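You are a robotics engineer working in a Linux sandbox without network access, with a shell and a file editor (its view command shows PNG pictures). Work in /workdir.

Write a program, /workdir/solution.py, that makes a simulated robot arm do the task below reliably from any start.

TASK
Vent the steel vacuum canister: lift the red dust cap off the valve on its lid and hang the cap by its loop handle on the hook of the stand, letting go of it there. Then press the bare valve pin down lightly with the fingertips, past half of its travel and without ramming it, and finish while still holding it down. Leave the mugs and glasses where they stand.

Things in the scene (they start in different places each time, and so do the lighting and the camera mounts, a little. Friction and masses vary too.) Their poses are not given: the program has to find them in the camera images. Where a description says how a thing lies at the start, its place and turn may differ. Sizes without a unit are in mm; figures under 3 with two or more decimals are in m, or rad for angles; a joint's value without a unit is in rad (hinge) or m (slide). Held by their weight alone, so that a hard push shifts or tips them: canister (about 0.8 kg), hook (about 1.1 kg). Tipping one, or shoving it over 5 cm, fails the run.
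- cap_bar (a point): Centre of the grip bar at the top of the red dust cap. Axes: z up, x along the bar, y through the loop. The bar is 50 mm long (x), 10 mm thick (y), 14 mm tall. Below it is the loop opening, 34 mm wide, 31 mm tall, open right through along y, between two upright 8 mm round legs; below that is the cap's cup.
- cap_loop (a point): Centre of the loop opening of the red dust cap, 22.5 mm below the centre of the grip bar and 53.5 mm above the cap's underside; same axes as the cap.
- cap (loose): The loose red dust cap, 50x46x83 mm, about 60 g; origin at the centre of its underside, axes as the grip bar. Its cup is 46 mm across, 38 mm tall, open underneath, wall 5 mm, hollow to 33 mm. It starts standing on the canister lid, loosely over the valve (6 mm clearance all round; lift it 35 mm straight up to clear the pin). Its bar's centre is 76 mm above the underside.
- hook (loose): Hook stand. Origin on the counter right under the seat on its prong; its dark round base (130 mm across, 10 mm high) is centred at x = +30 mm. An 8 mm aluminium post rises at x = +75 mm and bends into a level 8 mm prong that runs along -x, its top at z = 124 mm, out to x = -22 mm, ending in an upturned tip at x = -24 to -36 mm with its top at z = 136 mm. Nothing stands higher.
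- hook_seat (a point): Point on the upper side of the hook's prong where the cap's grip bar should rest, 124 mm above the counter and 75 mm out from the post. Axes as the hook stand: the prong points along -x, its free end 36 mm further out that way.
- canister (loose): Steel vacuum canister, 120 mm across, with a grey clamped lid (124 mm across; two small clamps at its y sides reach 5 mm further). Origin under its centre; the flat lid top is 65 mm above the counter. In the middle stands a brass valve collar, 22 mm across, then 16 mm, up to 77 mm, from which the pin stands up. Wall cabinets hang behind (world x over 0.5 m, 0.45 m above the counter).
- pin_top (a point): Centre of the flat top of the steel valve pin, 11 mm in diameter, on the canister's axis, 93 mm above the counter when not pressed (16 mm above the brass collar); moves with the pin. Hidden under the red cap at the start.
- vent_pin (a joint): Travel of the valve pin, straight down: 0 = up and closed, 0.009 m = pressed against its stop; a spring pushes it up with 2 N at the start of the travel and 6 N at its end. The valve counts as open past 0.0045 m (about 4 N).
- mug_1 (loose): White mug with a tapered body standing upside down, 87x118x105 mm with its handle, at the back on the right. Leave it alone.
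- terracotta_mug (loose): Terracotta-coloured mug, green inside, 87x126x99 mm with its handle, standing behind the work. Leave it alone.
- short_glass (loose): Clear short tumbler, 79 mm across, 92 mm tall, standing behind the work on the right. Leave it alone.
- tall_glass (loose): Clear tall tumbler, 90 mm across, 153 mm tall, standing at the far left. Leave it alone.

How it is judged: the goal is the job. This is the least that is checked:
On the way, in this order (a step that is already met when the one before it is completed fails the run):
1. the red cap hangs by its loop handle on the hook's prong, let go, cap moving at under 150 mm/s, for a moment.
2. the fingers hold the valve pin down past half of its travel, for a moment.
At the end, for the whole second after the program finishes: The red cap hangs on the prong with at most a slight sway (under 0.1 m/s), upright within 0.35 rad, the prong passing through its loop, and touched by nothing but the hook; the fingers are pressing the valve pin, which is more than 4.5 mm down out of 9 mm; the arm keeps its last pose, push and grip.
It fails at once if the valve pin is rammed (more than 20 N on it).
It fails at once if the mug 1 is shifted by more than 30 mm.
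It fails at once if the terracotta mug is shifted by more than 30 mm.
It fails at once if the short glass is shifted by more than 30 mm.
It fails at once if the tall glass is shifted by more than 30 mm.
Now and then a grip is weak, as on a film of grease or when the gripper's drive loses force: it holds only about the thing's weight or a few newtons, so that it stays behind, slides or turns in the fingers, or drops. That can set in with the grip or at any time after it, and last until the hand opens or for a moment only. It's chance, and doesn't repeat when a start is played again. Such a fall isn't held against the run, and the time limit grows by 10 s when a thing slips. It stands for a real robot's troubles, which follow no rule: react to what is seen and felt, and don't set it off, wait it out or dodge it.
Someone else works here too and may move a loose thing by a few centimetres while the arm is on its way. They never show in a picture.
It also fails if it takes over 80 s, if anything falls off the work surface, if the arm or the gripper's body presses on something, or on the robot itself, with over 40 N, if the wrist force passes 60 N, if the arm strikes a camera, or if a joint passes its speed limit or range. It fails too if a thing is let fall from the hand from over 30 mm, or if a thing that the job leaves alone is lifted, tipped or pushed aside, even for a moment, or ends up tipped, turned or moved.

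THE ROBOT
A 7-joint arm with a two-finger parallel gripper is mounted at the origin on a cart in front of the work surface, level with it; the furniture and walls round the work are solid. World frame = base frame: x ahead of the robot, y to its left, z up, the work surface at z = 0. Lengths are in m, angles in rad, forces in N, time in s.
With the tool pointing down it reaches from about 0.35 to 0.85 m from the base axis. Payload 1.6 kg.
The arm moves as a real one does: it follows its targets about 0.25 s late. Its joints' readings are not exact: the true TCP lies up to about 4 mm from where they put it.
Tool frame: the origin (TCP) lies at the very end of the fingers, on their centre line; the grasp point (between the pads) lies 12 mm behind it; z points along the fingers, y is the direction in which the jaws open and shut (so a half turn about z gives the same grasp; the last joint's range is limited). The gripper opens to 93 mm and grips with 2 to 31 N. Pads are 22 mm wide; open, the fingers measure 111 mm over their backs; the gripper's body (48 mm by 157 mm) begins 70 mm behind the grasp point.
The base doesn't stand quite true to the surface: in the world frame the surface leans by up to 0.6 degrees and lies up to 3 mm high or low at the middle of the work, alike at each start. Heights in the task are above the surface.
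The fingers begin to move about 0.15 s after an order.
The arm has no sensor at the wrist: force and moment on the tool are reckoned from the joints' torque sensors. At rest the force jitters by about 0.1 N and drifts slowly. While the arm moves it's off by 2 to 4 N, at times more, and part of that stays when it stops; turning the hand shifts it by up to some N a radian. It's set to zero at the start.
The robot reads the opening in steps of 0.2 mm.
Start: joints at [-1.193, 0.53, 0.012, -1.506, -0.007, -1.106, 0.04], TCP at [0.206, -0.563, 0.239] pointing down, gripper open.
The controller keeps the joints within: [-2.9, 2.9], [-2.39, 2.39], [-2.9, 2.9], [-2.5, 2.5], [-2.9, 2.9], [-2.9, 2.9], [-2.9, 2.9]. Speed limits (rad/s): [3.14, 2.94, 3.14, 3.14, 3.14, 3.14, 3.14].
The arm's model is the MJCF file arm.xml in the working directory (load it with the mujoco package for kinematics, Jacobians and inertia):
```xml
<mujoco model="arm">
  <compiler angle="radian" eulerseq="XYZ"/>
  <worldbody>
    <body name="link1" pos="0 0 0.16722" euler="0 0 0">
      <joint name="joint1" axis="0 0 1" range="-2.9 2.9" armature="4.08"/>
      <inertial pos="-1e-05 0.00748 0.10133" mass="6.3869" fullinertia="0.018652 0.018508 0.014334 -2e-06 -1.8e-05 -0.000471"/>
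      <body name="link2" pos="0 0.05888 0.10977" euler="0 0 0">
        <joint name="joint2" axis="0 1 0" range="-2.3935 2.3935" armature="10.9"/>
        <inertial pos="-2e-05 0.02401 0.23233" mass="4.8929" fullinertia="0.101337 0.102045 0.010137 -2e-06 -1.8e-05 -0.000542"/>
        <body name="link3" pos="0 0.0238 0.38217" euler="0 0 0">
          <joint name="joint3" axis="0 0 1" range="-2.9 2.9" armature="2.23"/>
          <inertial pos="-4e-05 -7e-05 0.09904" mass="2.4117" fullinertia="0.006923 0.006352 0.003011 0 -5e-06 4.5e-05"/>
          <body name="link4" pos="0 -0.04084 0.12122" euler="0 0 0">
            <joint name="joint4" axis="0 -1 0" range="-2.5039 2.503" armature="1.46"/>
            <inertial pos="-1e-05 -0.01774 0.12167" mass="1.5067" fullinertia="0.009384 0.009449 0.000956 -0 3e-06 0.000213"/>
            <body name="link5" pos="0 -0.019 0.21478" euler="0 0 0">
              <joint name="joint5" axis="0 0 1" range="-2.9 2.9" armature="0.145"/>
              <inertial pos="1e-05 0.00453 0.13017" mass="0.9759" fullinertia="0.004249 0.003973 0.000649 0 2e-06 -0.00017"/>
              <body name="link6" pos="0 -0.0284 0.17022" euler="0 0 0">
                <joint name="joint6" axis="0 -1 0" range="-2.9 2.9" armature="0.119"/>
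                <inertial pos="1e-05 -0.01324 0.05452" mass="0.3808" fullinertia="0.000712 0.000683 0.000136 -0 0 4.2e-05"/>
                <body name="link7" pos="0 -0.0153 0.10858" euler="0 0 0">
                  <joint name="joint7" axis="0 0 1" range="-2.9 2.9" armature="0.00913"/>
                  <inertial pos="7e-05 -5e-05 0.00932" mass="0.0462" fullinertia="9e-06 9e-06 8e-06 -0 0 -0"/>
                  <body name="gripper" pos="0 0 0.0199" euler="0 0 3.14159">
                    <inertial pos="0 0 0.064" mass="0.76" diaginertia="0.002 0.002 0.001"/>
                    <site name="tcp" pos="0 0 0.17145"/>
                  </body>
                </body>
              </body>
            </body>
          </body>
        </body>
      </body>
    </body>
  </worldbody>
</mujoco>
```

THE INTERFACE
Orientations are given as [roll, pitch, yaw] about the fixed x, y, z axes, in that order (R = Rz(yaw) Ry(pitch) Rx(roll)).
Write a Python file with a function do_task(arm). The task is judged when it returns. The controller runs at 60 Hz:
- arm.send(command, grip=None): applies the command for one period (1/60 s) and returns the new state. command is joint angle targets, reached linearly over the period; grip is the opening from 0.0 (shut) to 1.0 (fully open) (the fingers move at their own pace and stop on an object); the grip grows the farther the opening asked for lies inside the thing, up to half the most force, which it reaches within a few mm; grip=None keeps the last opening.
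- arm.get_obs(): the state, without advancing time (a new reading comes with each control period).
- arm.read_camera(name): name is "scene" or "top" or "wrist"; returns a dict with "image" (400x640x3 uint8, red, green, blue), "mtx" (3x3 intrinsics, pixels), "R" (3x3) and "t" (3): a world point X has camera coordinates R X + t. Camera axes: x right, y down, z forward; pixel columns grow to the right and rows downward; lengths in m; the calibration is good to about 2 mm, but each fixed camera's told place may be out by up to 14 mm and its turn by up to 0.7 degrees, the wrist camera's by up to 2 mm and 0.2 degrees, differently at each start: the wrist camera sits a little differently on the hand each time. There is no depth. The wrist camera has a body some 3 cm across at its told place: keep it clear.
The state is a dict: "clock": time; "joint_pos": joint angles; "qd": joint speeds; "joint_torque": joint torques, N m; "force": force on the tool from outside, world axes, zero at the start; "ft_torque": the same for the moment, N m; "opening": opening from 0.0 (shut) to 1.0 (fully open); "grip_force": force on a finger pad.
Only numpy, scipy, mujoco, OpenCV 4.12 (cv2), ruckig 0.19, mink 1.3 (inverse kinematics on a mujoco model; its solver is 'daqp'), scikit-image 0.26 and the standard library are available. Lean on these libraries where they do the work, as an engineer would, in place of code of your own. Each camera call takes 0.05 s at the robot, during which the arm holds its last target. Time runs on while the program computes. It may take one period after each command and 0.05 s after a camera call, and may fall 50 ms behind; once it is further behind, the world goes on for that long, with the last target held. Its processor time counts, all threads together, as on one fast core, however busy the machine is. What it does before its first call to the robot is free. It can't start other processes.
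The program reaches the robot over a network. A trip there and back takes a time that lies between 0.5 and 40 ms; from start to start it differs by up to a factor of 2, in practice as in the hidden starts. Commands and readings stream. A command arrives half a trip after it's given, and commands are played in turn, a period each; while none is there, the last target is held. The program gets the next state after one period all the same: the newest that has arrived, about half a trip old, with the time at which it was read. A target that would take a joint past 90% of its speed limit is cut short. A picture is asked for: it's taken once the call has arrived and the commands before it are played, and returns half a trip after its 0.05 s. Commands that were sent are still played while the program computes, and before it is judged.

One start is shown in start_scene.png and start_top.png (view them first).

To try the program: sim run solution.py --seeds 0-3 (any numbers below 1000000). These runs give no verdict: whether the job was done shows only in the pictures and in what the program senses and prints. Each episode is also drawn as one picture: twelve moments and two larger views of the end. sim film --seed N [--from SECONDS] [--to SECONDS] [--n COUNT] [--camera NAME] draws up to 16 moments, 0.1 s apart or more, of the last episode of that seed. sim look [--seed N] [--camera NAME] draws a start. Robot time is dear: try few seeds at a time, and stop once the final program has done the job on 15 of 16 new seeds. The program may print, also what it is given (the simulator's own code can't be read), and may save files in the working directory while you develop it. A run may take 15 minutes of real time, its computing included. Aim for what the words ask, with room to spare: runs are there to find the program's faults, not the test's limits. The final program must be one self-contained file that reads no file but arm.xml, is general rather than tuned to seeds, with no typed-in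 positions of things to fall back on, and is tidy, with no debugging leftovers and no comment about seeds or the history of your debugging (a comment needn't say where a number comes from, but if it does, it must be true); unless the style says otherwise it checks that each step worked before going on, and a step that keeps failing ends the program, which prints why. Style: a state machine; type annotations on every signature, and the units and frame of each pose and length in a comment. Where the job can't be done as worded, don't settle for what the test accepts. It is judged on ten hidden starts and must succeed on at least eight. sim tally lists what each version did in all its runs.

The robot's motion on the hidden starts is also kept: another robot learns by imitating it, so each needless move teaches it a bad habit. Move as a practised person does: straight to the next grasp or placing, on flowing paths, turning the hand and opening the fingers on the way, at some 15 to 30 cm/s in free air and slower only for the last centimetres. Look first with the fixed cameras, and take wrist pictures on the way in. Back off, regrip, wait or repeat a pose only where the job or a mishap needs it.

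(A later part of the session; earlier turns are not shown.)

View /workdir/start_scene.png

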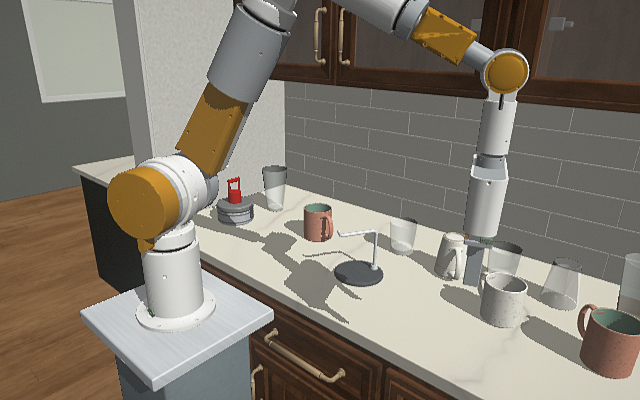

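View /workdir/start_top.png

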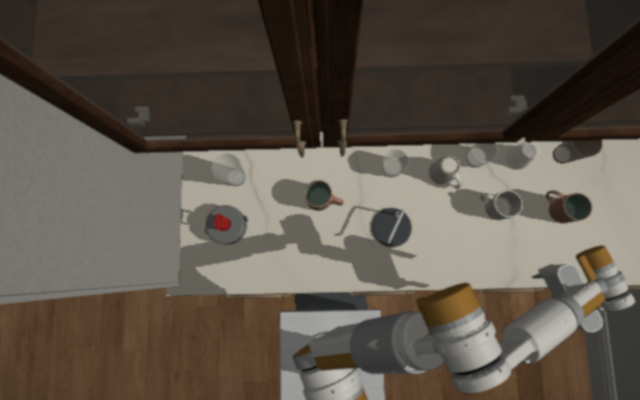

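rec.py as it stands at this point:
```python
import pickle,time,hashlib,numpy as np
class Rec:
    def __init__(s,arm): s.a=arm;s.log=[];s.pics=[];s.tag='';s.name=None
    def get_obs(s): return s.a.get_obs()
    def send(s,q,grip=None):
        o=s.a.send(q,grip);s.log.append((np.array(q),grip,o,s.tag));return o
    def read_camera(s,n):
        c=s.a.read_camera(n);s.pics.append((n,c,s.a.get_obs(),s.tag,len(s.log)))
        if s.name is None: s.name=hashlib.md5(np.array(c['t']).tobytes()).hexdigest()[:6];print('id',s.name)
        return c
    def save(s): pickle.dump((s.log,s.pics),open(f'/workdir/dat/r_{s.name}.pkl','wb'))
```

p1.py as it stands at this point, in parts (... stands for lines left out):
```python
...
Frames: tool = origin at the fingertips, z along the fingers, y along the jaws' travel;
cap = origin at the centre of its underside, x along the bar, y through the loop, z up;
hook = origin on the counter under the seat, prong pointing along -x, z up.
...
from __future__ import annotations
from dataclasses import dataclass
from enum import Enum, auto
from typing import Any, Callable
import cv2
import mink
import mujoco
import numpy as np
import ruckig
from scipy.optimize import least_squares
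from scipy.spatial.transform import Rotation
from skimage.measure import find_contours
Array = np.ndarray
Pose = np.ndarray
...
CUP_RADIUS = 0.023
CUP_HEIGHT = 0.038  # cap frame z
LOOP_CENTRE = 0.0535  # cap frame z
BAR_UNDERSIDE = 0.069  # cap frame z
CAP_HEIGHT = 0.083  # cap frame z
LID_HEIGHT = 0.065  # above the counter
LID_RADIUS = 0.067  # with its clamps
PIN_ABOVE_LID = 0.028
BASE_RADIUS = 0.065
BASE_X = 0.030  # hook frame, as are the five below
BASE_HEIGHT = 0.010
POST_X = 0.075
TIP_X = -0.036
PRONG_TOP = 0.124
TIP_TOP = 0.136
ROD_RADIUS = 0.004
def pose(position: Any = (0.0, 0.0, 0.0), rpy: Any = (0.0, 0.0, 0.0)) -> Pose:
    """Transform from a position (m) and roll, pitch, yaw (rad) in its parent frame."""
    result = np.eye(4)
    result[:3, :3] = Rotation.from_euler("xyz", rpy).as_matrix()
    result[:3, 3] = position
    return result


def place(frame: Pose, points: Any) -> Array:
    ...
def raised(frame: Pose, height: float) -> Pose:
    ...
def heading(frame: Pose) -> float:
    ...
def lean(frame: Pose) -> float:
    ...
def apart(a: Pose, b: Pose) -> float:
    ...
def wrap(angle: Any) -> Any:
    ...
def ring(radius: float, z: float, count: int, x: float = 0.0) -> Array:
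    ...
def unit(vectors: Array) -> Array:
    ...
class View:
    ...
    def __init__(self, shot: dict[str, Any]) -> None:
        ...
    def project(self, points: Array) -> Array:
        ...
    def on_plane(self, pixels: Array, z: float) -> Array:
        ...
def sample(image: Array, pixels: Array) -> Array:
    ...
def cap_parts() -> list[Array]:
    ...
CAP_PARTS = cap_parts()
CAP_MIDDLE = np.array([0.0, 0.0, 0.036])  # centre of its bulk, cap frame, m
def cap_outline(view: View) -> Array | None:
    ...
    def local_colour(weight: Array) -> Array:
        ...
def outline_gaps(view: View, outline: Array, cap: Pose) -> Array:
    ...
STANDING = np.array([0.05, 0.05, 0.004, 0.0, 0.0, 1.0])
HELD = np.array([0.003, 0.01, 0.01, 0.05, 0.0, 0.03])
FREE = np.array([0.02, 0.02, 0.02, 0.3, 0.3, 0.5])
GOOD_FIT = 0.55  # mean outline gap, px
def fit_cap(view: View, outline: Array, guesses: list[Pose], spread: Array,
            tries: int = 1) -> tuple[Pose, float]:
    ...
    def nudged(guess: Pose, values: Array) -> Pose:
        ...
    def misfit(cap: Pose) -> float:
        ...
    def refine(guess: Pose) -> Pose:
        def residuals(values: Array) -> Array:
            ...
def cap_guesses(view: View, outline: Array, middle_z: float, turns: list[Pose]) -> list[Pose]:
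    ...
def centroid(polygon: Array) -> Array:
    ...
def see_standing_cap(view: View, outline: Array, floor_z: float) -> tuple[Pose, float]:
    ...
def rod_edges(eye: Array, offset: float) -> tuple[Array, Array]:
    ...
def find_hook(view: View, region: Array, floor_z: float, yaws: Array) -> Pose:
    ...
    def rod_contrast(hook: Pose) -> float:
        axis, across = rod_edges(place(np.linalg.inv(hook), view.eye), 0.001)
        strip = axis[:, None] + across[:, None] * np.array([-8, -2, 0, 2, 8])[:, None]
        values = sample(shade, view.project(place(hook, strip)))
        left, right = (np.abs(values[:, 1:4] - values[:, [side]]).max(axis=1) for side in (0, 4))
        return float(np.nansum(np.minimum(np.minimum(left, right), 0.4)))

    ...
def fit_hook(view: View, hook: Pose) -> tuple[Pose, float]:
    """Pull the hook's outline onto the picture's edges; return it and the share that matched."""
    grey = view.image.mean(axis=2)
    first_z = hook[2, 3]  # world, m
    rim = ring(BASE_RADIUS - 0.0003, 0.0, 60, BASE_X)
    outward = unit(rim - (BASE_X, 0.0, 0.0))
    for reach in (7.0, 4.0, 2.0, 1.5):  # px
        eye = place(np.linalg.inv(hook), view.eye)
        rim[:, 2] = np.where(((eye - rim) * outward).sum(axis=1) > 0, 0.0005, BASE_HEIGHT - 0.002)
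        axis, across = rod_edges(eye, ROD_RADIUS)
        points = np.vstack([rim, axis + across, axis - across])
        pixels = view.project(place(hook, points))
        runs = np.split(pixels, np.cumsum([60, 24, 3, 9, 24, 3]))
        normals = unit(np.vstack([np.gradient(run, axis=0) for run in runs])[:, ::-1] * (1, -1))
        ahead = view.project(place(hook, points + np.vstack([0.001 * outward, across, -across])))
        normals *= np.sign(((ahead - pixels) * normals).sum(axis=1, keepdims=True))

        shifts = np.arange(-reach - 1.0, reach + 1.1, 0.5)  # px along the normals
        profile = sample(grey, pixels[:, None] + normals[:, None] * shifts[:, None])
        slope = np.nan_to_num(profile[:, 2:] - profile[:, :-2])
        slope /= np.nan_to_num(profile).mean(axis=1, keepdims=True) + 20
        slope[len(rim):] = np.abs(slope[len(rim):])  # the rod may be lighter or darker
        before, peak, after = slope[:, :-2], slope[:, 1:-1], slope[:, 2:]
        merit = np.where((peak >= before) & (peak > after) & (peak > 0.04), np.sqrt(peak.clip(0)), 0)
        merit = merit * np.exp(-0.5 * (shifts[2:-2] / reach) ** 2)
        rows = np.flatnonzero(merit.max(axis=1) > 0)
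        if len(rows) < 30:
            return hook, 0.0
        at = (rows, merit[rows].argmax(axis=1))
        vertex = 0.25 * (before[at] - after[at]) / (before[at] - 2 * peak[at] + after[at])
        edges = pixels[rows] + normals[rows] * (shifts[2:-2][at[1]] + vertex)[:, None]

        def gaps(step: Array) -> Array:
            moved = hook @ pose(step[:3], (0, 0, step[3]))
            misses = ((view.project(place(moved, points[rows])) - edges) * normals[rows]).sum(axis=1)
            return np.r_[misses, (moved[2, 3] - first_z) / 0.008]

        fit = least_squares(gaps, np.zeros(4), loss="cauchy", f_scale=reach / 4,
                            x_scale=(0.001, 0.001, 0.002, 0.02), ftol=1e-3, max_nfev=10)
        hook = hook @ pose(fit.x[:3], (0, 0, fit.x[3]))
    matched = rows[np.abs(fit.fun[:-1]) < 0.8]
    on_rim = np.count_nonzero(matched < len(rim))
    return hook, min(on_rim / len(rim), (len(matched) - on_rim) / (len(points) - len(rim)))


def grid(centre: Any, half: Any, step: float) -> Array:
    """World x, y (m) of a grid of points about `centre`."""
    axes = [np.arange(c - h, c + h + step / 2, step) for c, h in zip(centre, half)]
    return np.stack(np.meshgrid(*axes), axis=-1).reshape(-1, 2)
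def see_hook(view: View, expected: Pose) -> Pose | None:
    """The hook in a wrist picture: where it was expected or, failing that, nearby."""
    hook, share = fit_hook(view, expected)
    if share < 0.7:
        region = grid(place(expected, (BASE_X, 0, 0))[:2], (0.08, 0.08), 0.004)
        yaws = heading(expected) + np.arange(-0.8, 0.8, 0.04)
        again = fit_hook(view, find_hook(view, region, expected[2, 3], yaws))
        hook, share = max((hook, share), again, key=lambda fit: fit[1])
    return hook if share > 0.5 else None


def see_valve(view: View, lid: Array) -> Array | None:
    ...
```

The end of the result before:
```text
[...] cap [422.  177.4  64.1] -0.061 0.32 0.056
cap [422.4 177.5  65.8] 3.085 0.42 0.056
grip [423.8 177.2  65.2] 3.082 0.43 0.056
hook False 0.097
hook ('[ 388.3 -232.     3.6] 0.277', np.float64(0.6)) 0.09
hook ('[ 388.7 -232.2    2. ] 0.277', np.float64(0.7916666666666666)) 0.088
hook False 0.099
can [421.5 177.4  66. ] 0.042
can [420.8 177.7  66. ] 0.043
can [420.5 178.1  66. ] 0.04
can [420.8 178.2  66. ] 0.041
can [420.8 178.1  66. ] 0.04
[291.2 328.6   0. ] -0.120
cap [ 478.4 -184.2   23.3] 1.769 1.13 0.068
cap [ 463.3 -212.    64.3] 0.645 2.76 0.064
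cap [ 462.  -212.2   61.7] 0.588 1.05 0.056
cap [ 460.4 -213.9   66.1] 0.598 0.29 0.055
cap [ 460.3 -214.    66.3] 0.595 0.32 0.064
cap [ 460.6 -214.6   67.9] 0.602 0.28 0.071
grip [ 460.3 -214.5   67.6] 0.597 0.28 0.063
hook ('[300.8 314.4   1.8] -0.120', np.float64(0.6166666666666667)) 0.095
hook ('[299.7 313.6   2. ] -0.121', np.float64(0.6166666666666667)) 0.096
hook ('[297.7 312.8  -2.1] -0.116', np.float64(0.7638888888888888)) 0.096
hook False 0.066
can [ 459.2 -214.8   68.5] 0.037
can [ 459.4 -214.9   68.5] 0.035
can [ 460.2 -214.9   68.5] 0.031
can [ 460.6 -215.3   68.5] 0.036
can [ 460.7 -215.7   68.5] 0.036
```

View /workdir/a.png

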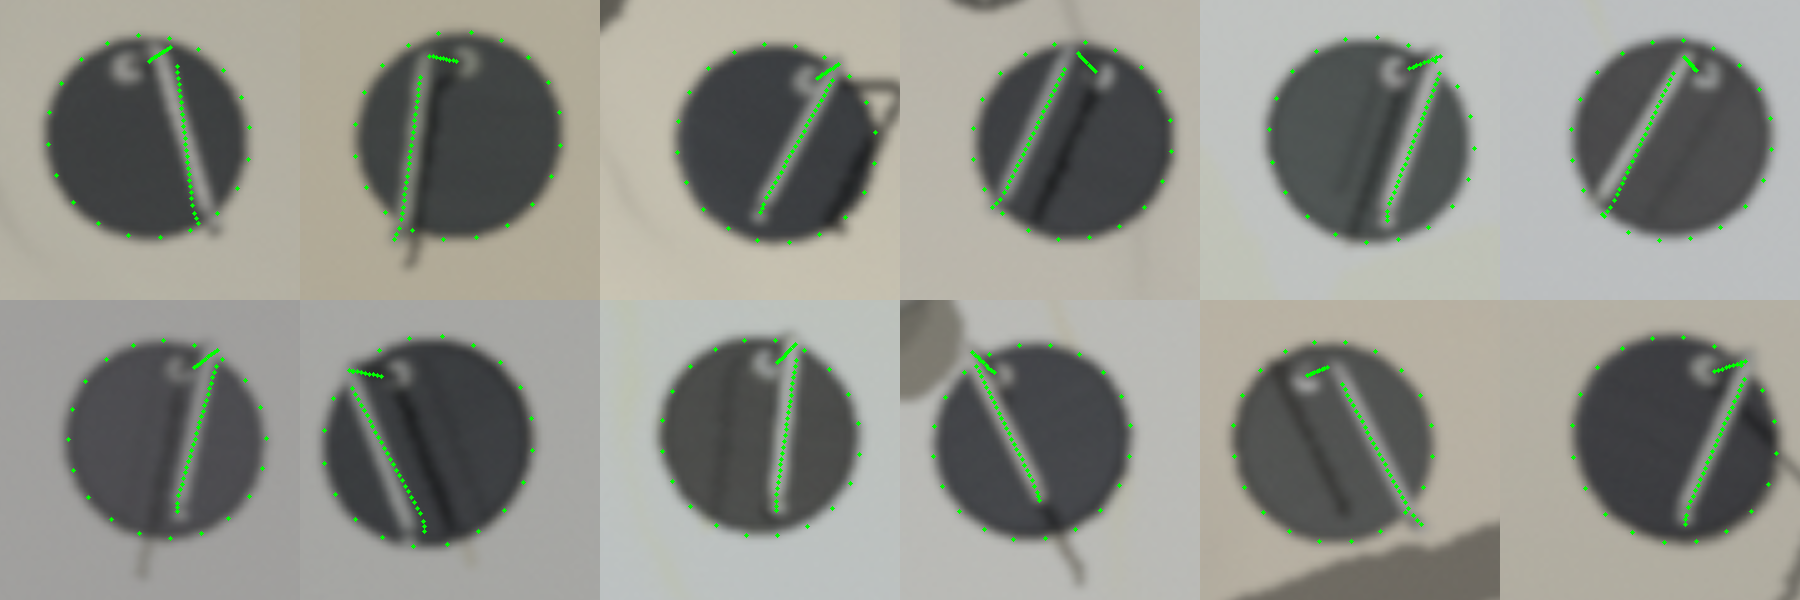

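```bash
cd /workdir; cat > t6.py <<'E'
from p1 import *
import pickle,time
np.set_printoptions(precision=1,suppress=True,linewidth=200)
def S(T): return f"{T[:3,3]*1000} {heading(T):.3f}"
ims=[]
for nm,H in(('f227d5',pose((.3885,-.232,.002),(0,0,.277))),('3036b0',pose((.2997,.3136,.002),(0,0,-.12)))):
    log,pics=pickle.load(open(f'dat/r_{nm}.pkl','rb'))
    for n,sh,o,tag,k in pics[10:13]:
        v=View(sh);t=time.time();h,s=fit_hook(v,H);print(S(h),s,time.time()-t)
        im=cv2.resize(sh['image'][...,::-1],None,fx=3,fy=3,interpolation=cv2.INTER_CUBIC);im=(255*(im/255)**.7).astype(np.uint8)
        a,c=rod_edges(place(np.linalg.inv(h),v.eye),.004)
        for q in v.project(place(h,np.vstack([a+c,a-c,ring(.065,.00,40,.03),ring(.065,.008,40,.03)]))): cv2.circle(im,tuple(((q+.5)*3).astype(int)),1,(0,255,0),-1)
        c=np.maximum(0,(v.project(place(h,(.02,0,.06)))*3).astype(int)-320);ims.append(im[c[1]:c[1]+640,c[0]:c[0]+640])
cv2.imwrite('a.png',np.vstack([np.hstack(ims[:3]),np.hstack(ims[3:])]))
E
OMP_NUM_THREADS=1 python t6.py
```

View /workdir/a.png

```text
[ 388.3 -232.     3.6] 0.277 0.6166666666666667 0.02774810791015625
[ 388.8 -232.1    2. ] 0.277 0.7916666666666666 0.029061555862426758
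[ 388.9 -232.8    1.8] 0.271 0.75 0.024916648864746094
[299.7 313.6   2. ] -0.121 0.6166666666666667 0.023689985275268555
[297.7 312.8  -2.1] -0.117 0.7638888888888888 0.02899932861328125
[298.  312.4  -1.9] -0.119 0.3472222222222222 0.023649930953979492
```

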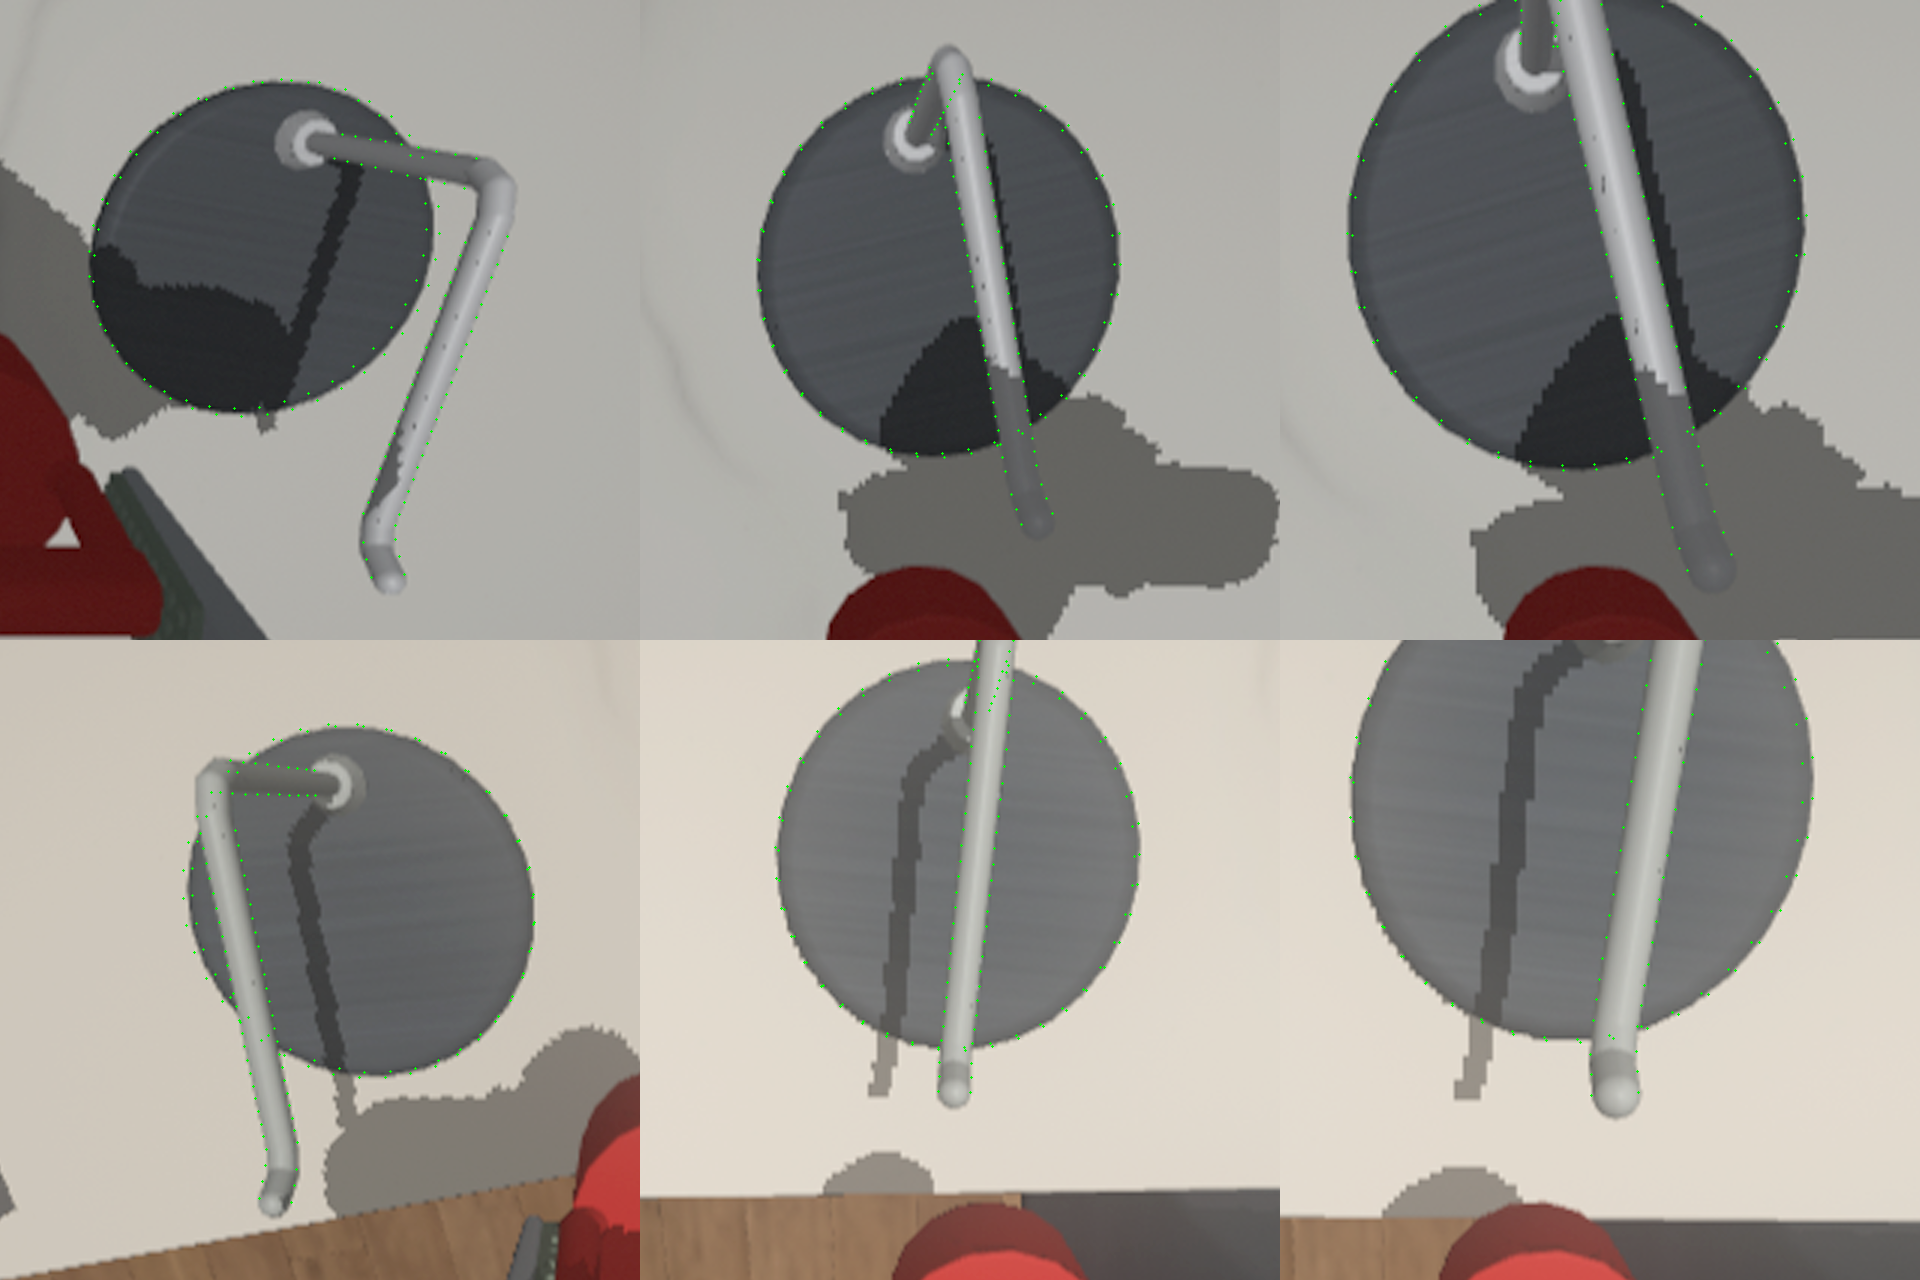

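```bash
cd /workdir; python - <<'E'
s=open('p1.py').read()
s=s.replace('''    result = np.eye(4)
    result[:3, :3] = Rotation.from_euler("xyz", rpy).as_matrix()
    result[:3, 3] = position
    return result
''','''    quaternion, rotation, result = np.empty(4), np.empty(9), np.eye(4)
    mujoco.mju_euler2Quat(quaternion, np.asarray(rpy, float), "XYZ")
    mujoco.mju_quat2Mat(rotation, quaternion)
    result[:3, :3], result[:3, 3] = rotation.reshape(3, 3), position
    return result
''')
s=s.replace('''        strip = axis[:, None] + across[:, None] * np.array([-8, -2, 0, 2, 8])[:, None]
        values = sample(shade, view.project(place(hook, strip)))
        left, right = (np.abs(values[:, 1:4] - values[:, [side]]).max(axis=1) for side in (0, 4))
        return float(np.nansum(np.minimum(np.minimum(left, right), 0.4)))
''','''        strip = axis[:, None] + across[:, None] * np.arange(-10, 11, 1)[:, None]  # 1 mm apart
        values = sample(shade, view.project(place(hook, strip)))
        left, middle, right = values[:, :7], values[:, 7:14], values[:, 14:]
        ridge = np.minimum(np.abs(middle - left), np.abs(middle - right))
        ridge = np.where(middle > np.minimum(left, right), ridge, ridge / 2)  # may be a shadow
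        return float(np.nansum(np.sqrt(ridge), axis=0).max())
''')
s=s.replace('''            moved = hook @ pose(step[:3], (0, 0, step[3]))
''','''            moved = hook @ pose(step[:3], step[3:])
''').replace("return np.r_[misses, (moved[2, 3] - first_z) / 0.008]","return np.r_[misses, (moved[2, 3] - first_z) / 0.008, moved[:2, 2] / 0.01]")
s=s.replace('''np.zeros(4), loss="cauchy", f_scale=reach / 4,
                            x_scale=(0.001, 0.001, 0.002, 0.02), ftol=1e-3, max_nfev=10)
        hook = hook @ pose(fit.x[:3], (0, 0, fit.x[3]))
    matched = rows[np.abs(fit.fun[:-1]) < 0.8]
    on_rim = np.count_nonzero(matched < len(rim))
    return hook, min(on_rim / len(rim), (len(matched) - on_rim) / (len(points) - len(rim)))
''','''np.zeros(6), loss="soft_l1", f_scale=reach / 8,
                            x_scale=(0.001, 0.001, 0.002, 0.01, 0.01, 0.02), ftol=1e-2, max_nfev=8)
        hook = hook @ pose(fit.x[:3], fit.x[3:])
    matched = np.isin(np.arange(len(points)), rows[np.abs(fit.fun[:-3]) < 0.8])
    shown = np.isfinite(profile).all(axis=1)
    share = min(matched[part].sum() / max(shown[part].sum(), 36)
                for part in (np.s_[:len(rim)], np.s_[len(rim):]))
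    seat = place(hook, (0.0, 0.0, PRONG_TOP))  # world, m
    return pose(seat - (0.0, 0.0, PRONG_TOP), (0, 0, heading(hook))), float(share)
''')
s=s.replace("if share < 0.7:","if share < 0.65:")
open('p1.py','w').write(s)
E
cat > p2.py <<'E'


# ---------------------------------------------------------------- motion

PERIOD = 1 / 60  # s
FULL_OPENING = 0.093  # m
JOINT_STEP = 2.4 * PERIOD  # largest change of a joint target per period, rad
FAST, NEAR, CREEP = 0.28, 0.12, 0.012  # m/s: in free air, near things, on the pin
TURN_ARM = 0.18  # m of path that take as long as 1 rad of turn
DOWN = pose(rpy=(np.pi, 0.0, 0.0))  # tool pointing down


def coordinates(tool: Pose) -> Array:
    """World x, y, z (m), roll, pitch, yaw (rad), the yaw within a half turn of straight out."""
    roll, pitch, yaw = Rotation.from_matrix(tool[:3, :3]).as_euler("xyz")
    outward = np.arctan2(tool[1, 3], tool[0, 3])
    return np.r_[tool[:3, 3], roll % (2 * np.pi), pitch, outward + wrap(yaw - outward)]


class Kinematics:
    """Forward and inverse kinematics, keeping the elbow above the line to the hand."""

    def __init__(self) -> None:
        model = mujoco.MjModel.from_xml_path("arm.xml")
        self.config = mink.Configuration(model)
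        self.reach = mink.FrameTask("tcp", "site", position_cost=1.0, orientation_cost=0.5)
        self.elbow = mink.PostureTask(model, cost=[0, 0, 0.003, 0, 0, 0, 0])
        self.elbow.set_target(np.zeros(7))
        self.limits = [mink.ConfigurationLimit(model, min_distance_from_limits=0.04)]

    def forward(self, joints: Array) -> Pose:
        self.config.update(joints)
        return self.config.get_transform_frame_to_world("tcp", "site").as_matrix()

    def inverse(self, tool: Pose, joints: Array, rounds: int = 2) -> Array:
        """Joint angles (rad) for the tool pose, starting from `joints`."""
        self.config.update(joints)
        self.reach.set_target(mink.SE3.from_matrix(tool))
        for _ in range(rounds):
            speed = mink.solve_ik(self.config, [self.reach, self.elbow], PERIOD, "daqp",
                                  damping=1e-5, limits=self.limits)
            self.config.integrate_inplace(speed, PERIOD)
        return self.config.q.copy()


@dataclass
class Stroke:
    """A straight, jerk-limited move. Strokes that overlap in time add up to one flowing path."""
    start: float  # path time, s
    change: Array  # world x, y, z (m), roll, pitch, yaw (rad)
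    length: float  # m
    profile: ruckig.Trajectory

    def left(self, time: float) -> Array:
        return self.change * (1 - self.profile.at_time(time - self.start)[0][0] / self.length)


class Hand:
    """Streams the tool along its strokes and reads the sensors."""

    def __init__(self, arm: Any) -> None:
        self.kinematics = Kinematics()
        self.arm = arm
        self.obs = arm.get_obs()
        self.joints = np.array(self.obs["joint_pos"])  # last target, rad
        self.end = coordinates(self.tool)  # where the strokes end
        self.strokes: list[Stroke] = []
        self.time = 0.0  # path time, s
        self.behind = 0  # periods of path time to make up
        self.jaws = FULL_OPENING  # opening asked for, m
        self.mount = np.linalg.inv(self.tool) @ self.look().pose  # wrist camera in the tool frame

    @property
    def tool(self) -> Pose:
        """The measured tool pose."""
        return self.kinematics.forward(self.obs["joint_pos"])

    @property
    def goal(self) -> Pose:
        return pose(self.end[:3], self.end[3:])

    @property
    def opening(self) -> float:
        """Measured gap between the pads (m)."""
        return self.obs["opening"] * FULL_OPENING

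    @property
    def left(self) -> Array:
        """What the strokes still have to cover: world x, y, z (m), roll, pitch, yaw (rad)."""
        return sum((stroke.left(self.time) for stroke in self.strokes), np.zeros(6))

    @staticmethod
    def span(change: Array) -> float:
        """Length (m) of a change of coordinates, turns counted as path."""
        return float(max(np.linalg.norm(change[:3]), TURN_ARM * np.abs(change[3:]).max()))

    def go(self, tool: Pose, speed: float) -> None:
        """Add a stroke from the end of the present ones to `tool`, at up to `speed` (m/s)."""
        change = coordinates(tool) - self.end
        length = self.span(change)
        if length < 1e-4:
            return
        request, profile = ruckig.InputParameter(1), ruckig.Trajectory(1)
        request.current_position, request.target_position = [0.0], [length]
        request.max_velocity, request.max_acceleration, request.max_jerk = [speed], [0.9], [6.0]
        ruckig.Ruckig(1).calculate(request, profile)
        self.strokes.append(Stroke(self.time, change, length, profile))
        self.end = self.end + change

    def halt(self) -> None:
        """Drop what is left of the strokes."""
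        self.end, self.strokes, self.behind = self.end - self.left, [], 0

    def step(self) -> None:
        """One control period."""
        self.time += PERIOD * (2 if self.behind else 1)
        self.behind = max(self.behind - 1, 0)
        self.strokes = [s for s in self.strokes if self.time - s.start < s.profile.duration]
        now = self.end - self.left
        change = self.kinematics.inverse(pose(now[:3], now[3:]), self.joints) - self.joints
        self.joints = self.joints + change / max(1.0, np.abs(change).max() / JOINT_STEP)
        self.obs = self.arm.send(self.joints, self.jaws / FULL_OPENING)

    def until(self, done: Callable[[], bool], timeout: float = 8.0) -> bool:
        """Keep moving until `done()`; False if `timeout` (s) runs out first."""
        deadline = self.obs["clock"] + timeout
        while not done():
            if self.obs["clock"] > deadline:
                return False
            self.step()
        return True

    def nearly(self, distance: float) -> bool:
        """Whether the target is within `distance` (m) of the strokes' end."""
        return self.span(self.left) <= distance

    def arrived(self, distance: float) -> bool:
        """Whether the lagging arm itself is within `distance` (m) of the strokes' end."""
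        return self.nearly(distance) and self.span(coordinates(self.tool) - self.end) <= distance

    def look(self, camera: str = "wrist") -> View:
        """Take a picture. The path runs ahead before it and catches up after it, so that the
        arm glides through the pause in its targets."""
        if self.strokes:
            self.behind = 2
            self.until(lambda: not self.behind)
            self.behind = 2
        view = View(self.arm.read_camera(camera))
        self.obs = self.arm.get_obs()
        return view

    def tool_in(self, view: View) -> Pose:
        """The tool pose at the moment of a wrist picture."""
        return view.pose @ np.linalg.inv(self.mount)
E
cat > p3.py <<'E'


# ---------------------------------------------------------------- the job

COUNTER = ((0.38, 0.0), (0.20, 0.50))  # centre and half size of the searched area, world x, y, m
GRIP_HEIGHT = 0.050  # fingertips on the handle, cap frame z, m
OPEN, SQUEEZE = 0.080, 0.035  # jaw openings round and on the 50 mm bar, m
CARRY_HEIGHT = 0.145  # cap's underside above the counter, m
FRONT_X = -0.075  # where the cap comes down in front of the tip, hook frame, m
THREAD_Z = (TIP_TOP + PRONG_TOP - 2 * ROD_RADIUS) / 2 - LOOP_CENTRE  # underside, hook frame, m
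HUNG_Z = PRONG_TOP - BAR_UNDERSIDE  # underside of the hanging cap, hook frame, m
PRESS_DEPTH = 0.0068  # pin travel, midway between "open" and its stop, m
MAX_VISITS = 6  # of any one state


class State(Enum):
    SURVEY = auto()
    REACH = auto()
    GRIP = auto()
    CARRY = auto()
    THREAD = auto()
    RELEASE = auto()
    SEEK_VALVE = auto()
    PRESS = auto()
    RECOVER = auto()
    DONE = auto()


class GiveUp(Exception):
    """The job cannot go on; the message says why."""


class Job:
    """The state machine: each state is a method that returns the next state."""

    def __init__(self, arm: Any) -> None:
        self.hand = Hand(arm)
        self.cap = np.eye(4)  # where it was last seen
        self.held = np.eye(4)  # the cap in the tool frame
        self.hook = np.eye(4)
        self.lid = np.zeros(3)  # centre of the lid's top, world, m
        self.trouble = "none"

    def run(self) -> None:
        state, visits = State.SURVEY, dict.fromkeys(State, 0)
        while state is not State.DONE:
            visits[state] += 1
            if visits[state] > MAX_VISITS:
                raise GiveUp(f"{state.name} keeps failing; last trouble: {self.trouble}")
            state = getattr(self, state.name.lower())()

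    def mishap(self, trouble: str, state: State) -> State:
        self.trouble = trouble
        print(f"{self.hand.obs['clock']:.1f} s: {trouble}; going to {state.name}")
        return state

    # ---- looking

    def look_at_cap(self) -> bool:
        """Update the standing cap from a wrist picture."""
        view = self.hand.look()
        outline = cap_outline(view)
        if outline is None:
            return False
        cap, misfit = see_standing_cap(view, outline, self.cap[2, 3])
        if misfit < GOOD_FIT:
            self.cap = cap
        return misfit < GOOD_FIT

    def look_at_held_cap(self, view: View) -> bool:
        """Update the cap's place between the fingers; False if it is not seen there."""
        outline, tool = cap_outline(view), self.hand.tool_in(view)
        if outline is None:
            return False
        cap, misfit = fit_cap(view, outline, [tool @ self.held], HELD)
        if misfit < GOOD_FIT:
            self.held = np.linalg.inv(tool) @ cap
        return misfit < GOOD_FIT

    def look_at_hook(self, view: View) -> bool:
        hook = see_hook(view, self.hook)
        if hook is not None:
            self.hook = hook
        return hook is not None

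    def look_at_valve(self) -> bool:
        lid = see_valve(self.hand.look(), self.lid)
        if lid is not None:
            self.lid = lid
        return lid is not None

    def holding(self) -> bool:
        return self.hand.obs["grip_force"] > 6.0 and 0.046 < self.hand.opening < 0.053

    # ---- tool poses

    def on_handle(self, height: float) -> Pose:
        """Jaws across the bar's ends, fingertips at cap frame z `height` (m); of the two such
        grasps, the one that twists the wrist less."""
        grasps = [self.cap @ pose((0, 0, height), (np.pi, 0, side * np.pi / 2)) for side in (1, -1)]
        outward = np.arctan2(self.cap[1, 3], self.cap[0, 3])
        return min(grasps, key=lambda tool: abs(wrap(heading(tool) - outward))
                   + 0.3 * abs(wrap(heading(tool) - self.hand.end[5])))

    def at_hook(self, x: float, z: float) -> Pose:
        """Tool pose that holds the cap upright, its loop facing the prong, its underside at
        hook frame (x, 0, z) (m) and the camera on the post's side."""
        tools = [self.hook @ pose((x, 0, z), (0, 0, side * np.pi / 2)) @ np.linalg.inv(self.held)
                 for side in (1, -1)]
        return min(tools, key=lambda tool: abs(wrap(heading(tool) - heading(self.hook))))

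    def over_pin(self, height: float) -> Pose:
        """Fingertips `height` (m) above the raised pin, the hand keeping its yaw."""
        return pose(self.lid + (0, 0, PIN_ABOVE_LID + height), (np.pi, 0, self.hand.end[5]))

    # ---- states

    def survey(self) -> State:
        """Find the cap and the hook with the fixed cameras."""
        top, scene = self.hand.look("top"), self.hand.look("scene")
        outline = cap_outline(top)
        if outline is None:
            return self.mishap("no red cap in the top picture", State.SURVEY)
        cap, _ = see_standing_cap(top, outline, LID_HEIGHT)
        self.lid = np.r_[cap[:2, 3], LID_HEIGHT]
        outline = cap_outline(scene)
        if outline is not None:  # the side view shows the bar's direction better
            from_side, misfit = see_standing_cap(scene, outline, LID_HEIGHT)
            if misfit < GOOD_FIT and apart(from_side, cap) < 0.06:
                cap = from_side
        self.cap = pose(self.lid, (0, 0, heading(cap)))
        self.hand.go(self.on_handle(CAP_HEIGHT + 0.06), FAST)
        region = grid(*COUNTER, 0.006)
        region = region[np.linalg.norm(region - self.lid[:2], axis=1) > LID_RADIUS + 0.05]
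        self.hook = find_hook(top, region, 0.0, np.arange(-1.5, 1.5, 0.04))
        return State.REACH

    def reach(self) -> State:
        """Come down round the handle, steering by wrist pictures."""
        hand = self.hand
        hand.go(self.on_handle(CAP_HEIGHT + 0.06), FAST)
        hand.until(lambda: hand.nearly(0.06))
        hand.jaws = OPEN
        if self.look_at_cap():
            hand.go(self.on_handle(CAP_HEIGHT + 0.035), NEAR)
        hand.until(lambda: hand.nearly(0.015))
        if not self.look_at_cap():
            hand.until(lambda: hand.arrived(0.005))
            if not self.look_at_cap():
                return self.mishap("the cap is not where it was", State.RECOVER)
        hand.go(self.on_handle(hand.end[2] - self.cap[2, 3]), FAST)
        hand.until(lambda: hand.nearly(0.012))
        hand.go(self.on_handle(GRIP_HEIGHT), NEAR)
        for fingertips in (CAP_HEIGHT + 0.025, CAP_HEIGHT - 0.012):  # cap frame z, m
            hand.until(lambda: hand.tool[2, 3] - self.cap[2, 3] < fingertips)
            before = self.cap
            if not self.look_at_cap() or apart(before, self.cap) > 0.012:
                hand.halt()
                hand.go(raised(hand.tool, 0.04), FAST)
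                hand.until(lambda: hand.nearly(0.01))
                return self.mishap("the cap has moved", State.REACH)
            hand.go(self.on_handle(GRIP_HEIGHT), NEAR)
        if np.linalg.norm(self.cap[:2, 3] - self.lid[:2]) < 0.09 and self.cap[2, 3] > 0.05:
            self.lid = self.cap[:3, 3].copy()
        return State.GRIP

    def grip(self) -> State:
        """Close on the handle and lift the cap clear of the pin."""
        hand = self.hand
        hand.until(lambda: hand.arrived(0.008), 1.5)
        hand.jaws = SQUEEZE
        if not hand.until(lambda: self.holding() and hand.obs["grip_force"] > 11.0, 1.0):
            return self.mishap("no firm grip on the handle", State.RECOVER)
        self.held = np.linalg.inv(hand.goal) @ self.cap
        hand.go(raised(hand.goal, CARRY_HEIGHT + self.hook[2, 3] - self.cap[2, 3]), 0.2)
        hand.until(lambda: hand.nearly(0.03) or not self.holding())
        return State.CARRY

    def carry(self) -> State:
        """Bring the cap to the front of the hook's tip, watching both."""
        hand = self.hand

        def clear_to_descend() -> bool:
            way = np.linspace(hand.end[:3] - hand.left[:3], hand.end[:3], 8)
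            x, y, _ = place(np.linalg.inv(self.hook), way).T
            return hand.nearly(0.06) and np.hypot(np.minimum(x - TIP_X, 0), y).min() > 0.034

        def watch(when: Callable[[], bool]) -> tuple[bool, bool]:
            hand.until(lambda: when() or not self.holding())
            if not self.holding():
                return False, False
            view = hand.look()
            return self.look_at_held_cap(view), self.look_at_hook(view)

        hand.go(self.at_hook(FRONT_X, CARRY_HEIGHT), FAST)
        for when in (lambda: hand.nearly(0.10), clear_to_descend, lambda: hand.arrived(0.01)):
            cap_seen, hook_seen = watch(when)
            if not cap_seen:
                return self.mishap("the cap has slipped", State.RECOVER)
            hand.go(self.at_hook(FRONT_X, CARRY_HEIGHT), FAST)
            if hook_seen and clear_to_descend():
                break
        if not hook_seen:
            return self.mishap("the hook is not in sight", State.CARRY)
        hand.go(self.at_hook(FRONT_X, THREAD_Z), 0.16)
        cap_seen, hook_seen = watch(lambda: hand.nearly(0.015))
        if not cap_seen:
            return self.mishap("the cap has slipped", State.RECOVER)
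        hand.go(self.at_hook(FRONT_X, THREAD_Z), NEAR)
        return State.THREAD

    def thread(self) -> State:
        """Pass the loop over the tip and lower the bar to just above the seat."""
        hand = self.hand
        hand.until(lambda: hand.nearly(0.003))
        hand.go(self.at_hook(0.0, THREAD_Z), 0.1)
        hand.until(lambda: hand.nearly(0.055))
        view = hand.look()
        if not (self.look_at_held_cap(view) and self.look_at_hook(view)):
            return self.mishap("lost sight of the cap or the hook", State.RECOVER)
        hand.go(self.at_hook(0.0, THREAD_Z), NEAR)
        hand.until(lambda: hand.nearly(0.008))
        hand.go(self.at_hook(0.0, HUNG_Z + 0.002), 0.05)
        hand.until(lambda: hand.arrived(0.002), 2.0)
        return State.RELEASE

    def release(self) -> State:
        """Let go, rise off the handle and see that the cap hangs."""
        hand = self.hand
        hand.jaws = OPEN
        hand.until(lambda: hand.opening > 0.062, 1.5)
        hand.go(raised(hand.goal, 0.065), 0.2)
        hand.until(lambda: hand.nearly(0.018))
        view = hand.look()
        outline = cap_outline(view)
        if outline is not None:
            hung = self.hook @ pose((0, 0, HUNG_Z), (0, 0, np.pi / 2))
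            self.cap, misfit = fit_cap(view, outline, [hung], FREE)
            if misfit < GOOD_FIT and apart(self.cap, hung) < 0.02:
                return State.SEEK_VALVE
        return self.mishap("the cap does not hang on the prong", State.RECOVER)

    def seek_valve(self) -> State:
        """Bring the shut fingers over the pin, steering by wrist pictures."""
        hand = self.hand
        hand.go(self.over_pin(0.075), FAST)
        hand.until(lambda: hand.tool[2, 3] > self.hook[2, 3] + TIP_TOP + 0.015)
        hand.jaws = 0.0
        hand.until(lambda: hand.nearly(0.06))
        if self.look_at_valve():
            hand.go(self.over_pin(0.075), FAST)
            hand.go(self.over_pin(0.035), NEAR)
        hand.until(lambda: hand.nearly(0.012))
        if not self.look_at_valve():
            return self.mishap("the valve is not in sight", State.SEEK_VALVE)
        hand.go(self.over_pin(0.005), NEAR)
        hand.until(lambda: hand.tool[2, 3] < self.over_pin(0.022)[2, 3])
        self.look_at_valve()
        hand.go(self.over_pin(0.005), NEAR)
        return State.PRESS

    def press(self) -> State:
        """Feel for the pin, then push it a set depth, short of its stop."""
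        hand = self.hand
        hand.until(lambda: hand.nearly(0.002))
        hand.go(self.over_pin(-0.010), CREEP)
        if not hand.until(lambda: hand.obs["grip_force"] > 0.3, 2.0):
            raise GiveUp("no pin")
        touched = hand.tool[2, 3]
        hand.halt()
        hand.go(raised(hand.goal, touched - PRESS_DEPTH - hand.end[2]), CREEP)
        hand.until(lambda: hand.arrived(0.0004), 2.0)
        return State.DONE

    def recover(self) -> State:
        for _ in range(6):
            self.hand.look()
            self.hand.until(lambda: False, 0.25)
        raise GiveUp("recover")


def do_task(arm: Any) -> None:
    try:
        Job(arm).run()
    except GiveUp as reason:
        print(f"Giving up: {reason}")
E
cat > devtail.py <<'E'

import sys;sys.path.insert(0,'/workdir')
from rec import Rec
np.set_printoptions(precision=1,suppress=True,linewidth=200)
def _S(T): return f"{T[:3,3]*1000} {heading(T):.3f}/{lean(T):.3f}"
_job=[None]
def _wrapstate(n):
    f=getattr(Job,n)
    def g(self):
        _job[0]=self;self.hand.arm.tag=n;r=f(self)
        if n in VERB or VERB==['all']: print(f"{self.hand.obs['clock']:.2f} {n} end tool {self.hand.tool[:3,3]*1000} cap {_S(self.cap)} held {_S(self.held)} hook {_S(self.hook)} lid {self.lid*1000} pad {self.hand.obs['grip_force']:.1f}")
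        return r
    setattr(Job,n,g)
for _s in State:
    if _s is not State.DONE: _wrapstate(_s.name.lower())
_do=do_task
def do_task(arm):
    arm=Rec(arm)
    try: _do(arm)
    finally: arm.save()
E
cat > mk.sh <<'E'
cat p1.py p2.py p3.py > solution.py; (cat solution.py; echo "VERB=${1:-['all']}"; cat devtail.py ${2:-/dev/null}) > dev.py
E
sh mk.sh; export OMP_NUM_THREADS=1; python t5.py | cut -c1-130; python t6.py; sim run dev.py --seeds 2-4 --film
```

```text
0  | top [430.7 177.1  63.4] 0.020 0.29 0.086 hook [ 394.2 -235.3    0. ] 0.280 0.108 | scene [443.2 192.1  62.5] -0.112 0.95 0.03
1  | top [ 451.4 -203.7   48.5] 0.607 0.48 0.048 hook [291.2 328.6   0. ] -0.120 0.103 | scene [ 471.8 -213.1   61.3] 0.598 0.20 0
2  | top [406.7 254.8  54.6] -0.086 0.55 0.044 hook [ 385.6 -214.1    0. ] -0.560 0.100 | scene [393.6 264.9  65. ] 3.053 0.22 0.0
3  | top [ 438.  -204.4   61.3] 3.067 0.47 0.033 hook [455.4 246.7   0. ] -0.400 0.100 | scene [ 431.3 -186.    63.7] -0.065 0.22 
4  | top [422.1 176.8  60.9] 2.742 0.42 0.046 hook [ 365.4 -323.3    0. ] -0.400 0.095 | scene [442.1 202.8  53.3] 2.603 1.40 0.03
5  | top [ 300.7 -293.8   41.8] 2.900 0.61 0.042 hook [380.6 179.9   0. ] -0.560 0.096 | scene [ 309.5 -284.4   63.1] 2.955 0.22 0
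6  | top [416.5 342.1  62.7] 2.138 0.97 0.041 hook [ 429.6 -257.     0. ] -0.200 0.112 | scene [424.6 364.8  68.7] 2.455 0.24 0.04
7  | top [ 443.3 -283.    62.4] 2.429 0.32 0.042 hook [297.6 348.7   0. ] 0.400 0.094 | scene [ 452.1 -270.1   52.9] 2.379 1.45 0.
8  | top [387.2 328.8  53.6] 0.311 0.48 0.042 hook [ 429.6 -197.     0. ] -0.200 0.106 | scene [395.6 328.3  61.8] 0.283 0.63 0.03
9  | top [ 368.4 -231.4   57.7] 2.815 0.58 0.043 hook [468.4 251.1   0. ] 0.480 0.124 | scene [ 359.7 -222.4   68.6] 2.712 0.20 0.
10  | top [379.5 196.4  57.8] 2.661 0.78 0.045 hook [ 320.4 -271.7    0. ] 0.400 0.108 | scene [442.9 262.9  47.4] 2.945 1.33 0.03
11  | top [291.5 340.9  48.6] -0.147 0.46 0.034 hook [ 323.9 -322.2    0. ] -0.440 0.100
[ 394.2 -235.3    0. ] 0.280
cap [422.3 178.5  63.2] 3.072 0.31 0.053
cap [421.6 177.8  63.5] 3.075 0.28 0.05
cap [421.9 177.6  64.1] -0.062 0.31 0.046
cap [422.  177.4  64.1] -0.061 0.32 0.049
cap [422.4 177.5  65.8] 3.085 0.42 0.041
grip [423.8 177.2  65.2] 3.082 0.43 0.041
hook False 0.092
hook ('[ 389.4 -233.2    1.5] 0.270', 0.95) 0.033
hook ('[ 390.  -231.9    1.9] 0.270', 0.875) 0.027
hook ('[ 389.  -232.9    1.6] 0.269', 0.9333333333333333) 0.028
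can [421.5 177.4  66. ] 0.037
can [420.8 177.7  66. ] 0.033
can [420.5 178.1  66. ] 0.033
can [420.8 178.2  66. ] 0.032
can [420.8 178.1  66. ] 0.042
[291.2 328.6   0. ] -0.120
cap [ 478.4 -184.2   23.3] 1.769 1.13 0.062
cap [ 463.3 -212.    64.3] 0.645 2.76 0.048
cap [ 462.  -212.2   61.7] 0.588 1.05 0.042
cap [ 460.4 -213.9   66.1] 0.598 0.29 0.039
cap [ 460.3 -214.    66.3] 0.595 0.32 0.056
cap [ 460.6 -214.6   67.9] 0.602 0.28 0.075
grip [ 460.3 -214.5   67.6] 0.597 0.28 0.055
hook ('[301.3 316.2  -0.4] -0.112', 0.9583333333333334) 0.095
hook ('[300.7 314.5  -0.3] -0.102', 0.6388888888888888) 0.089
hook ('[297.2 313.   -2.3] -0.114', 0.7746478873239436) 0.094
hook ('[297.1 312.3  -2.3] -0.108', 0.7073170731707317) 0.055
can [ 459.2 -214.8   68.5] 0.025
can [ 459.4 -214.9   68.5] 0.028
can [ 460.2 -214.9   68.5] 0.03
can [ 460.6 -215.3   68.5] 0.031
can [ 460.7 -215.7   68.5] 0.027
[ 389.4 -233.1    1.7] 0.268 0.95 0.031729936599731445
[ 389.9 -231.9    1.9] 0.270 0.875 0.02783370018005371
[ 389.1 -232.8    1.6] 0.269 0.9333333333333333 0.027208805084228516
[300.7 314.5  -0.3] -0.102 0.6388888888888888 0.027608871459960938
[297.6 313.   -2.2] -0.113 0.855072463768116 0.027502059936523438
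[297.3 312.3  -2.2] -0.113 0.6585365853658537 0.02880859375
seed 2: ran (13.73 s, 0.23 s of it while the program computed)
  peaks (forces smoothed over 0.04 s; joint_speed as a share of its limit): {'wrist_N': 2.29, 'joint_speed': 0.27}; upsets: ['hook was moved 19 mm at 7.6 s']
  printed:
    id 94dac3
    0.18 survey end tool [ 206.1 -563.2  238.3] cap [406.7 254.8  65. ] 3.054/0.000 held [0. 0. 0.] 0.000/0.000 hook [ 385.3 -214.6    0. ] -0.540/0.000 lid [406.7 254.8  65. ] pad 0.0
    4.63 reach end tool [392.7 247.3 123.6] cap [393.2 247.2  63.7] -0.077/0.000 held [0. 0. 0.] 0.000/0.000 hook [ 385.3 -214.6    0. ] -0.540/0.000 lid [393.2 247.2  63.7] pad 0.0
    5.43 grip end tool [391.7 246.  125.3] cap [393.2 247.2  63.7] -0.077/0.000 held [ 0.  0. 50.] 1.571/3.142 hook [ 385.3 -214.6    0. ] -0.540/0.000 lid [393.2 247.2  63.7] pad 15.5
    7.78 carry end tool [ 309.1 -177.4  160.5] cap [393.2 247.2  63.7] -0.077/0.000 held [-0.7  0.9 50.1] 1.573/3.137 hook [ 389.7 -223.2    0.2] -0.541/0.000 lid [393.2 247.2  63.7] pad 15.5
    9.61 thread end tool [ 390.9 -222.6  109.4] cap [393.2 247.2  63.7] -0.077/0.000 held [-0.8  0.9 50. ] 1.574/3.135 hook [ 389.9 -223.2    0.6] -0.537/0.000 lid [393.2 247.2  63.7] pad 15.5
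    10.4 s: the cap does not hang on the prong; going to RECOVER
    10.41 release end tool [ 390.3 -222.4  133.8] cap [ 390.  -221.7   57. ] 1.028/0.022 held [-0.8  0.9 50. ] 1.574/3.135 hook [ 389.9 -223.2    0.6] -0.537/0.000 lid [393.2 247.2  63.7] pad 0.0
    Giving up: recover
seed 3: ran (12.57 s, 0.16 s of it while the program computed)
  peaks (forces smoothed over 0.04 s; joint_speed as a share of its limit): {'wrist_N': 7.11, 'joint_speed': 0.29}; upsets: ['hook was moved 25 mm at 5.4 s']
  printed:
    id 398153
    0.19 survey end tool [ 206.1 -563.2  238.3] cap [ 438.  -204.4   65. ] -0.065/0.000 held [0. 0. 0.] 0.000/0.000 hook [455.6 247.2   0. ] -0.420/0.000 lid [ 438.  -204.4   65. ] pad 0.0
    3.38 reach end tool [ 436.6 -187.7  127.8] cap [ 436.5 -188.8   68.8] 3.052/0.000 held [0. 0. 0.] 0.000/0.000 hook [455.6 247.2   0. ] -0.420/0.000 lid [ 436.5 -188.8   68.8] pad 0.0
    4.14 grip end tool [ 434.5 -188.1  127.3] cap [ 436.5 -188.8   68.8] 3.052/0.000 held [ 0. -0. 50.] 1.571/3.142 hook [455.6 247.2   0. ] -0.420/0.000 lid [ 436.5 -188.8   68.8] pad 15.5
    6.91 carry end tool [374.8 311.2 159.5] cap [ 436.5 -188.8   68.8] 3.052/0.000 held [ 0.1  0.9 52.1] 1.570/3.136 hook [440.2 281.   -2.8] -0.414/0.000 lid [ 436.5 -188.8   68.8] pad 15.5
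    8.43 thread end tool [440.8 281.6 108.3] cap [ 436.5 -188.8   68.8] 3.052/0.000 held [-0.1  0.9 52. ] 1.572/3.139 hook [440.5 280.5  -2.5] -0.409/0.000 lid [ 436.5 -188.8   68.8] pad 15.5
    9.2 s: the cap does not hang on the prong; going to RECOVER
    9.22 release end tool [440.7 281.  131.5] cap [440.4 282.5  53.9] 1.164/0.023 held [-0.1  0.9 52. ] 1.572/3.139 hook [440.5 280.5  -2.5] -0.409/0.000 lid [ 436.5 -188.8   68.8] pad 0.0
    Giving up: recover
seed 4: ran (7.24 s, 0.1 s of it while the program computed)
  peaks (forces smoothed over 0.04 s; joint_speed as a share of its limit): {'wrist_N': 0.72, 'joint_speed': 0.25}
  printed:
    id f51398
    0.20 survey end tool [ 206.1 -563.2  238.3] cap [422.1 176.8  65. ] 2.742/0.000 held [0. 0. 0.] 0.000/0.000 hook [ 365.6 -322.8    0. ] -0.420/0.000 lid [422.1 176.8  65. ] pad 0.0
    3.9 s: the cap is not where it was; going to RECOVER
    3.92 reach end tool [430.5 175.  180.3] cap [431.9 176.7  60.6] 2.738/0.000 held [0. 0. 0.] 0.000/0.000 hook [ 365.6 -322.8    0. ] -0.420/0.000 lid [422.1 176.8  65. ] pad 0.0
    Giving up: recover
seed 2 drawn, picture: /workdir/pics/film_19_2.png
seed 3 drawn, picture: /workdir/pics/film_19_3.png
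seed 4 drawn, picture: /workdir/pics/film_19_4.png
3 run
```

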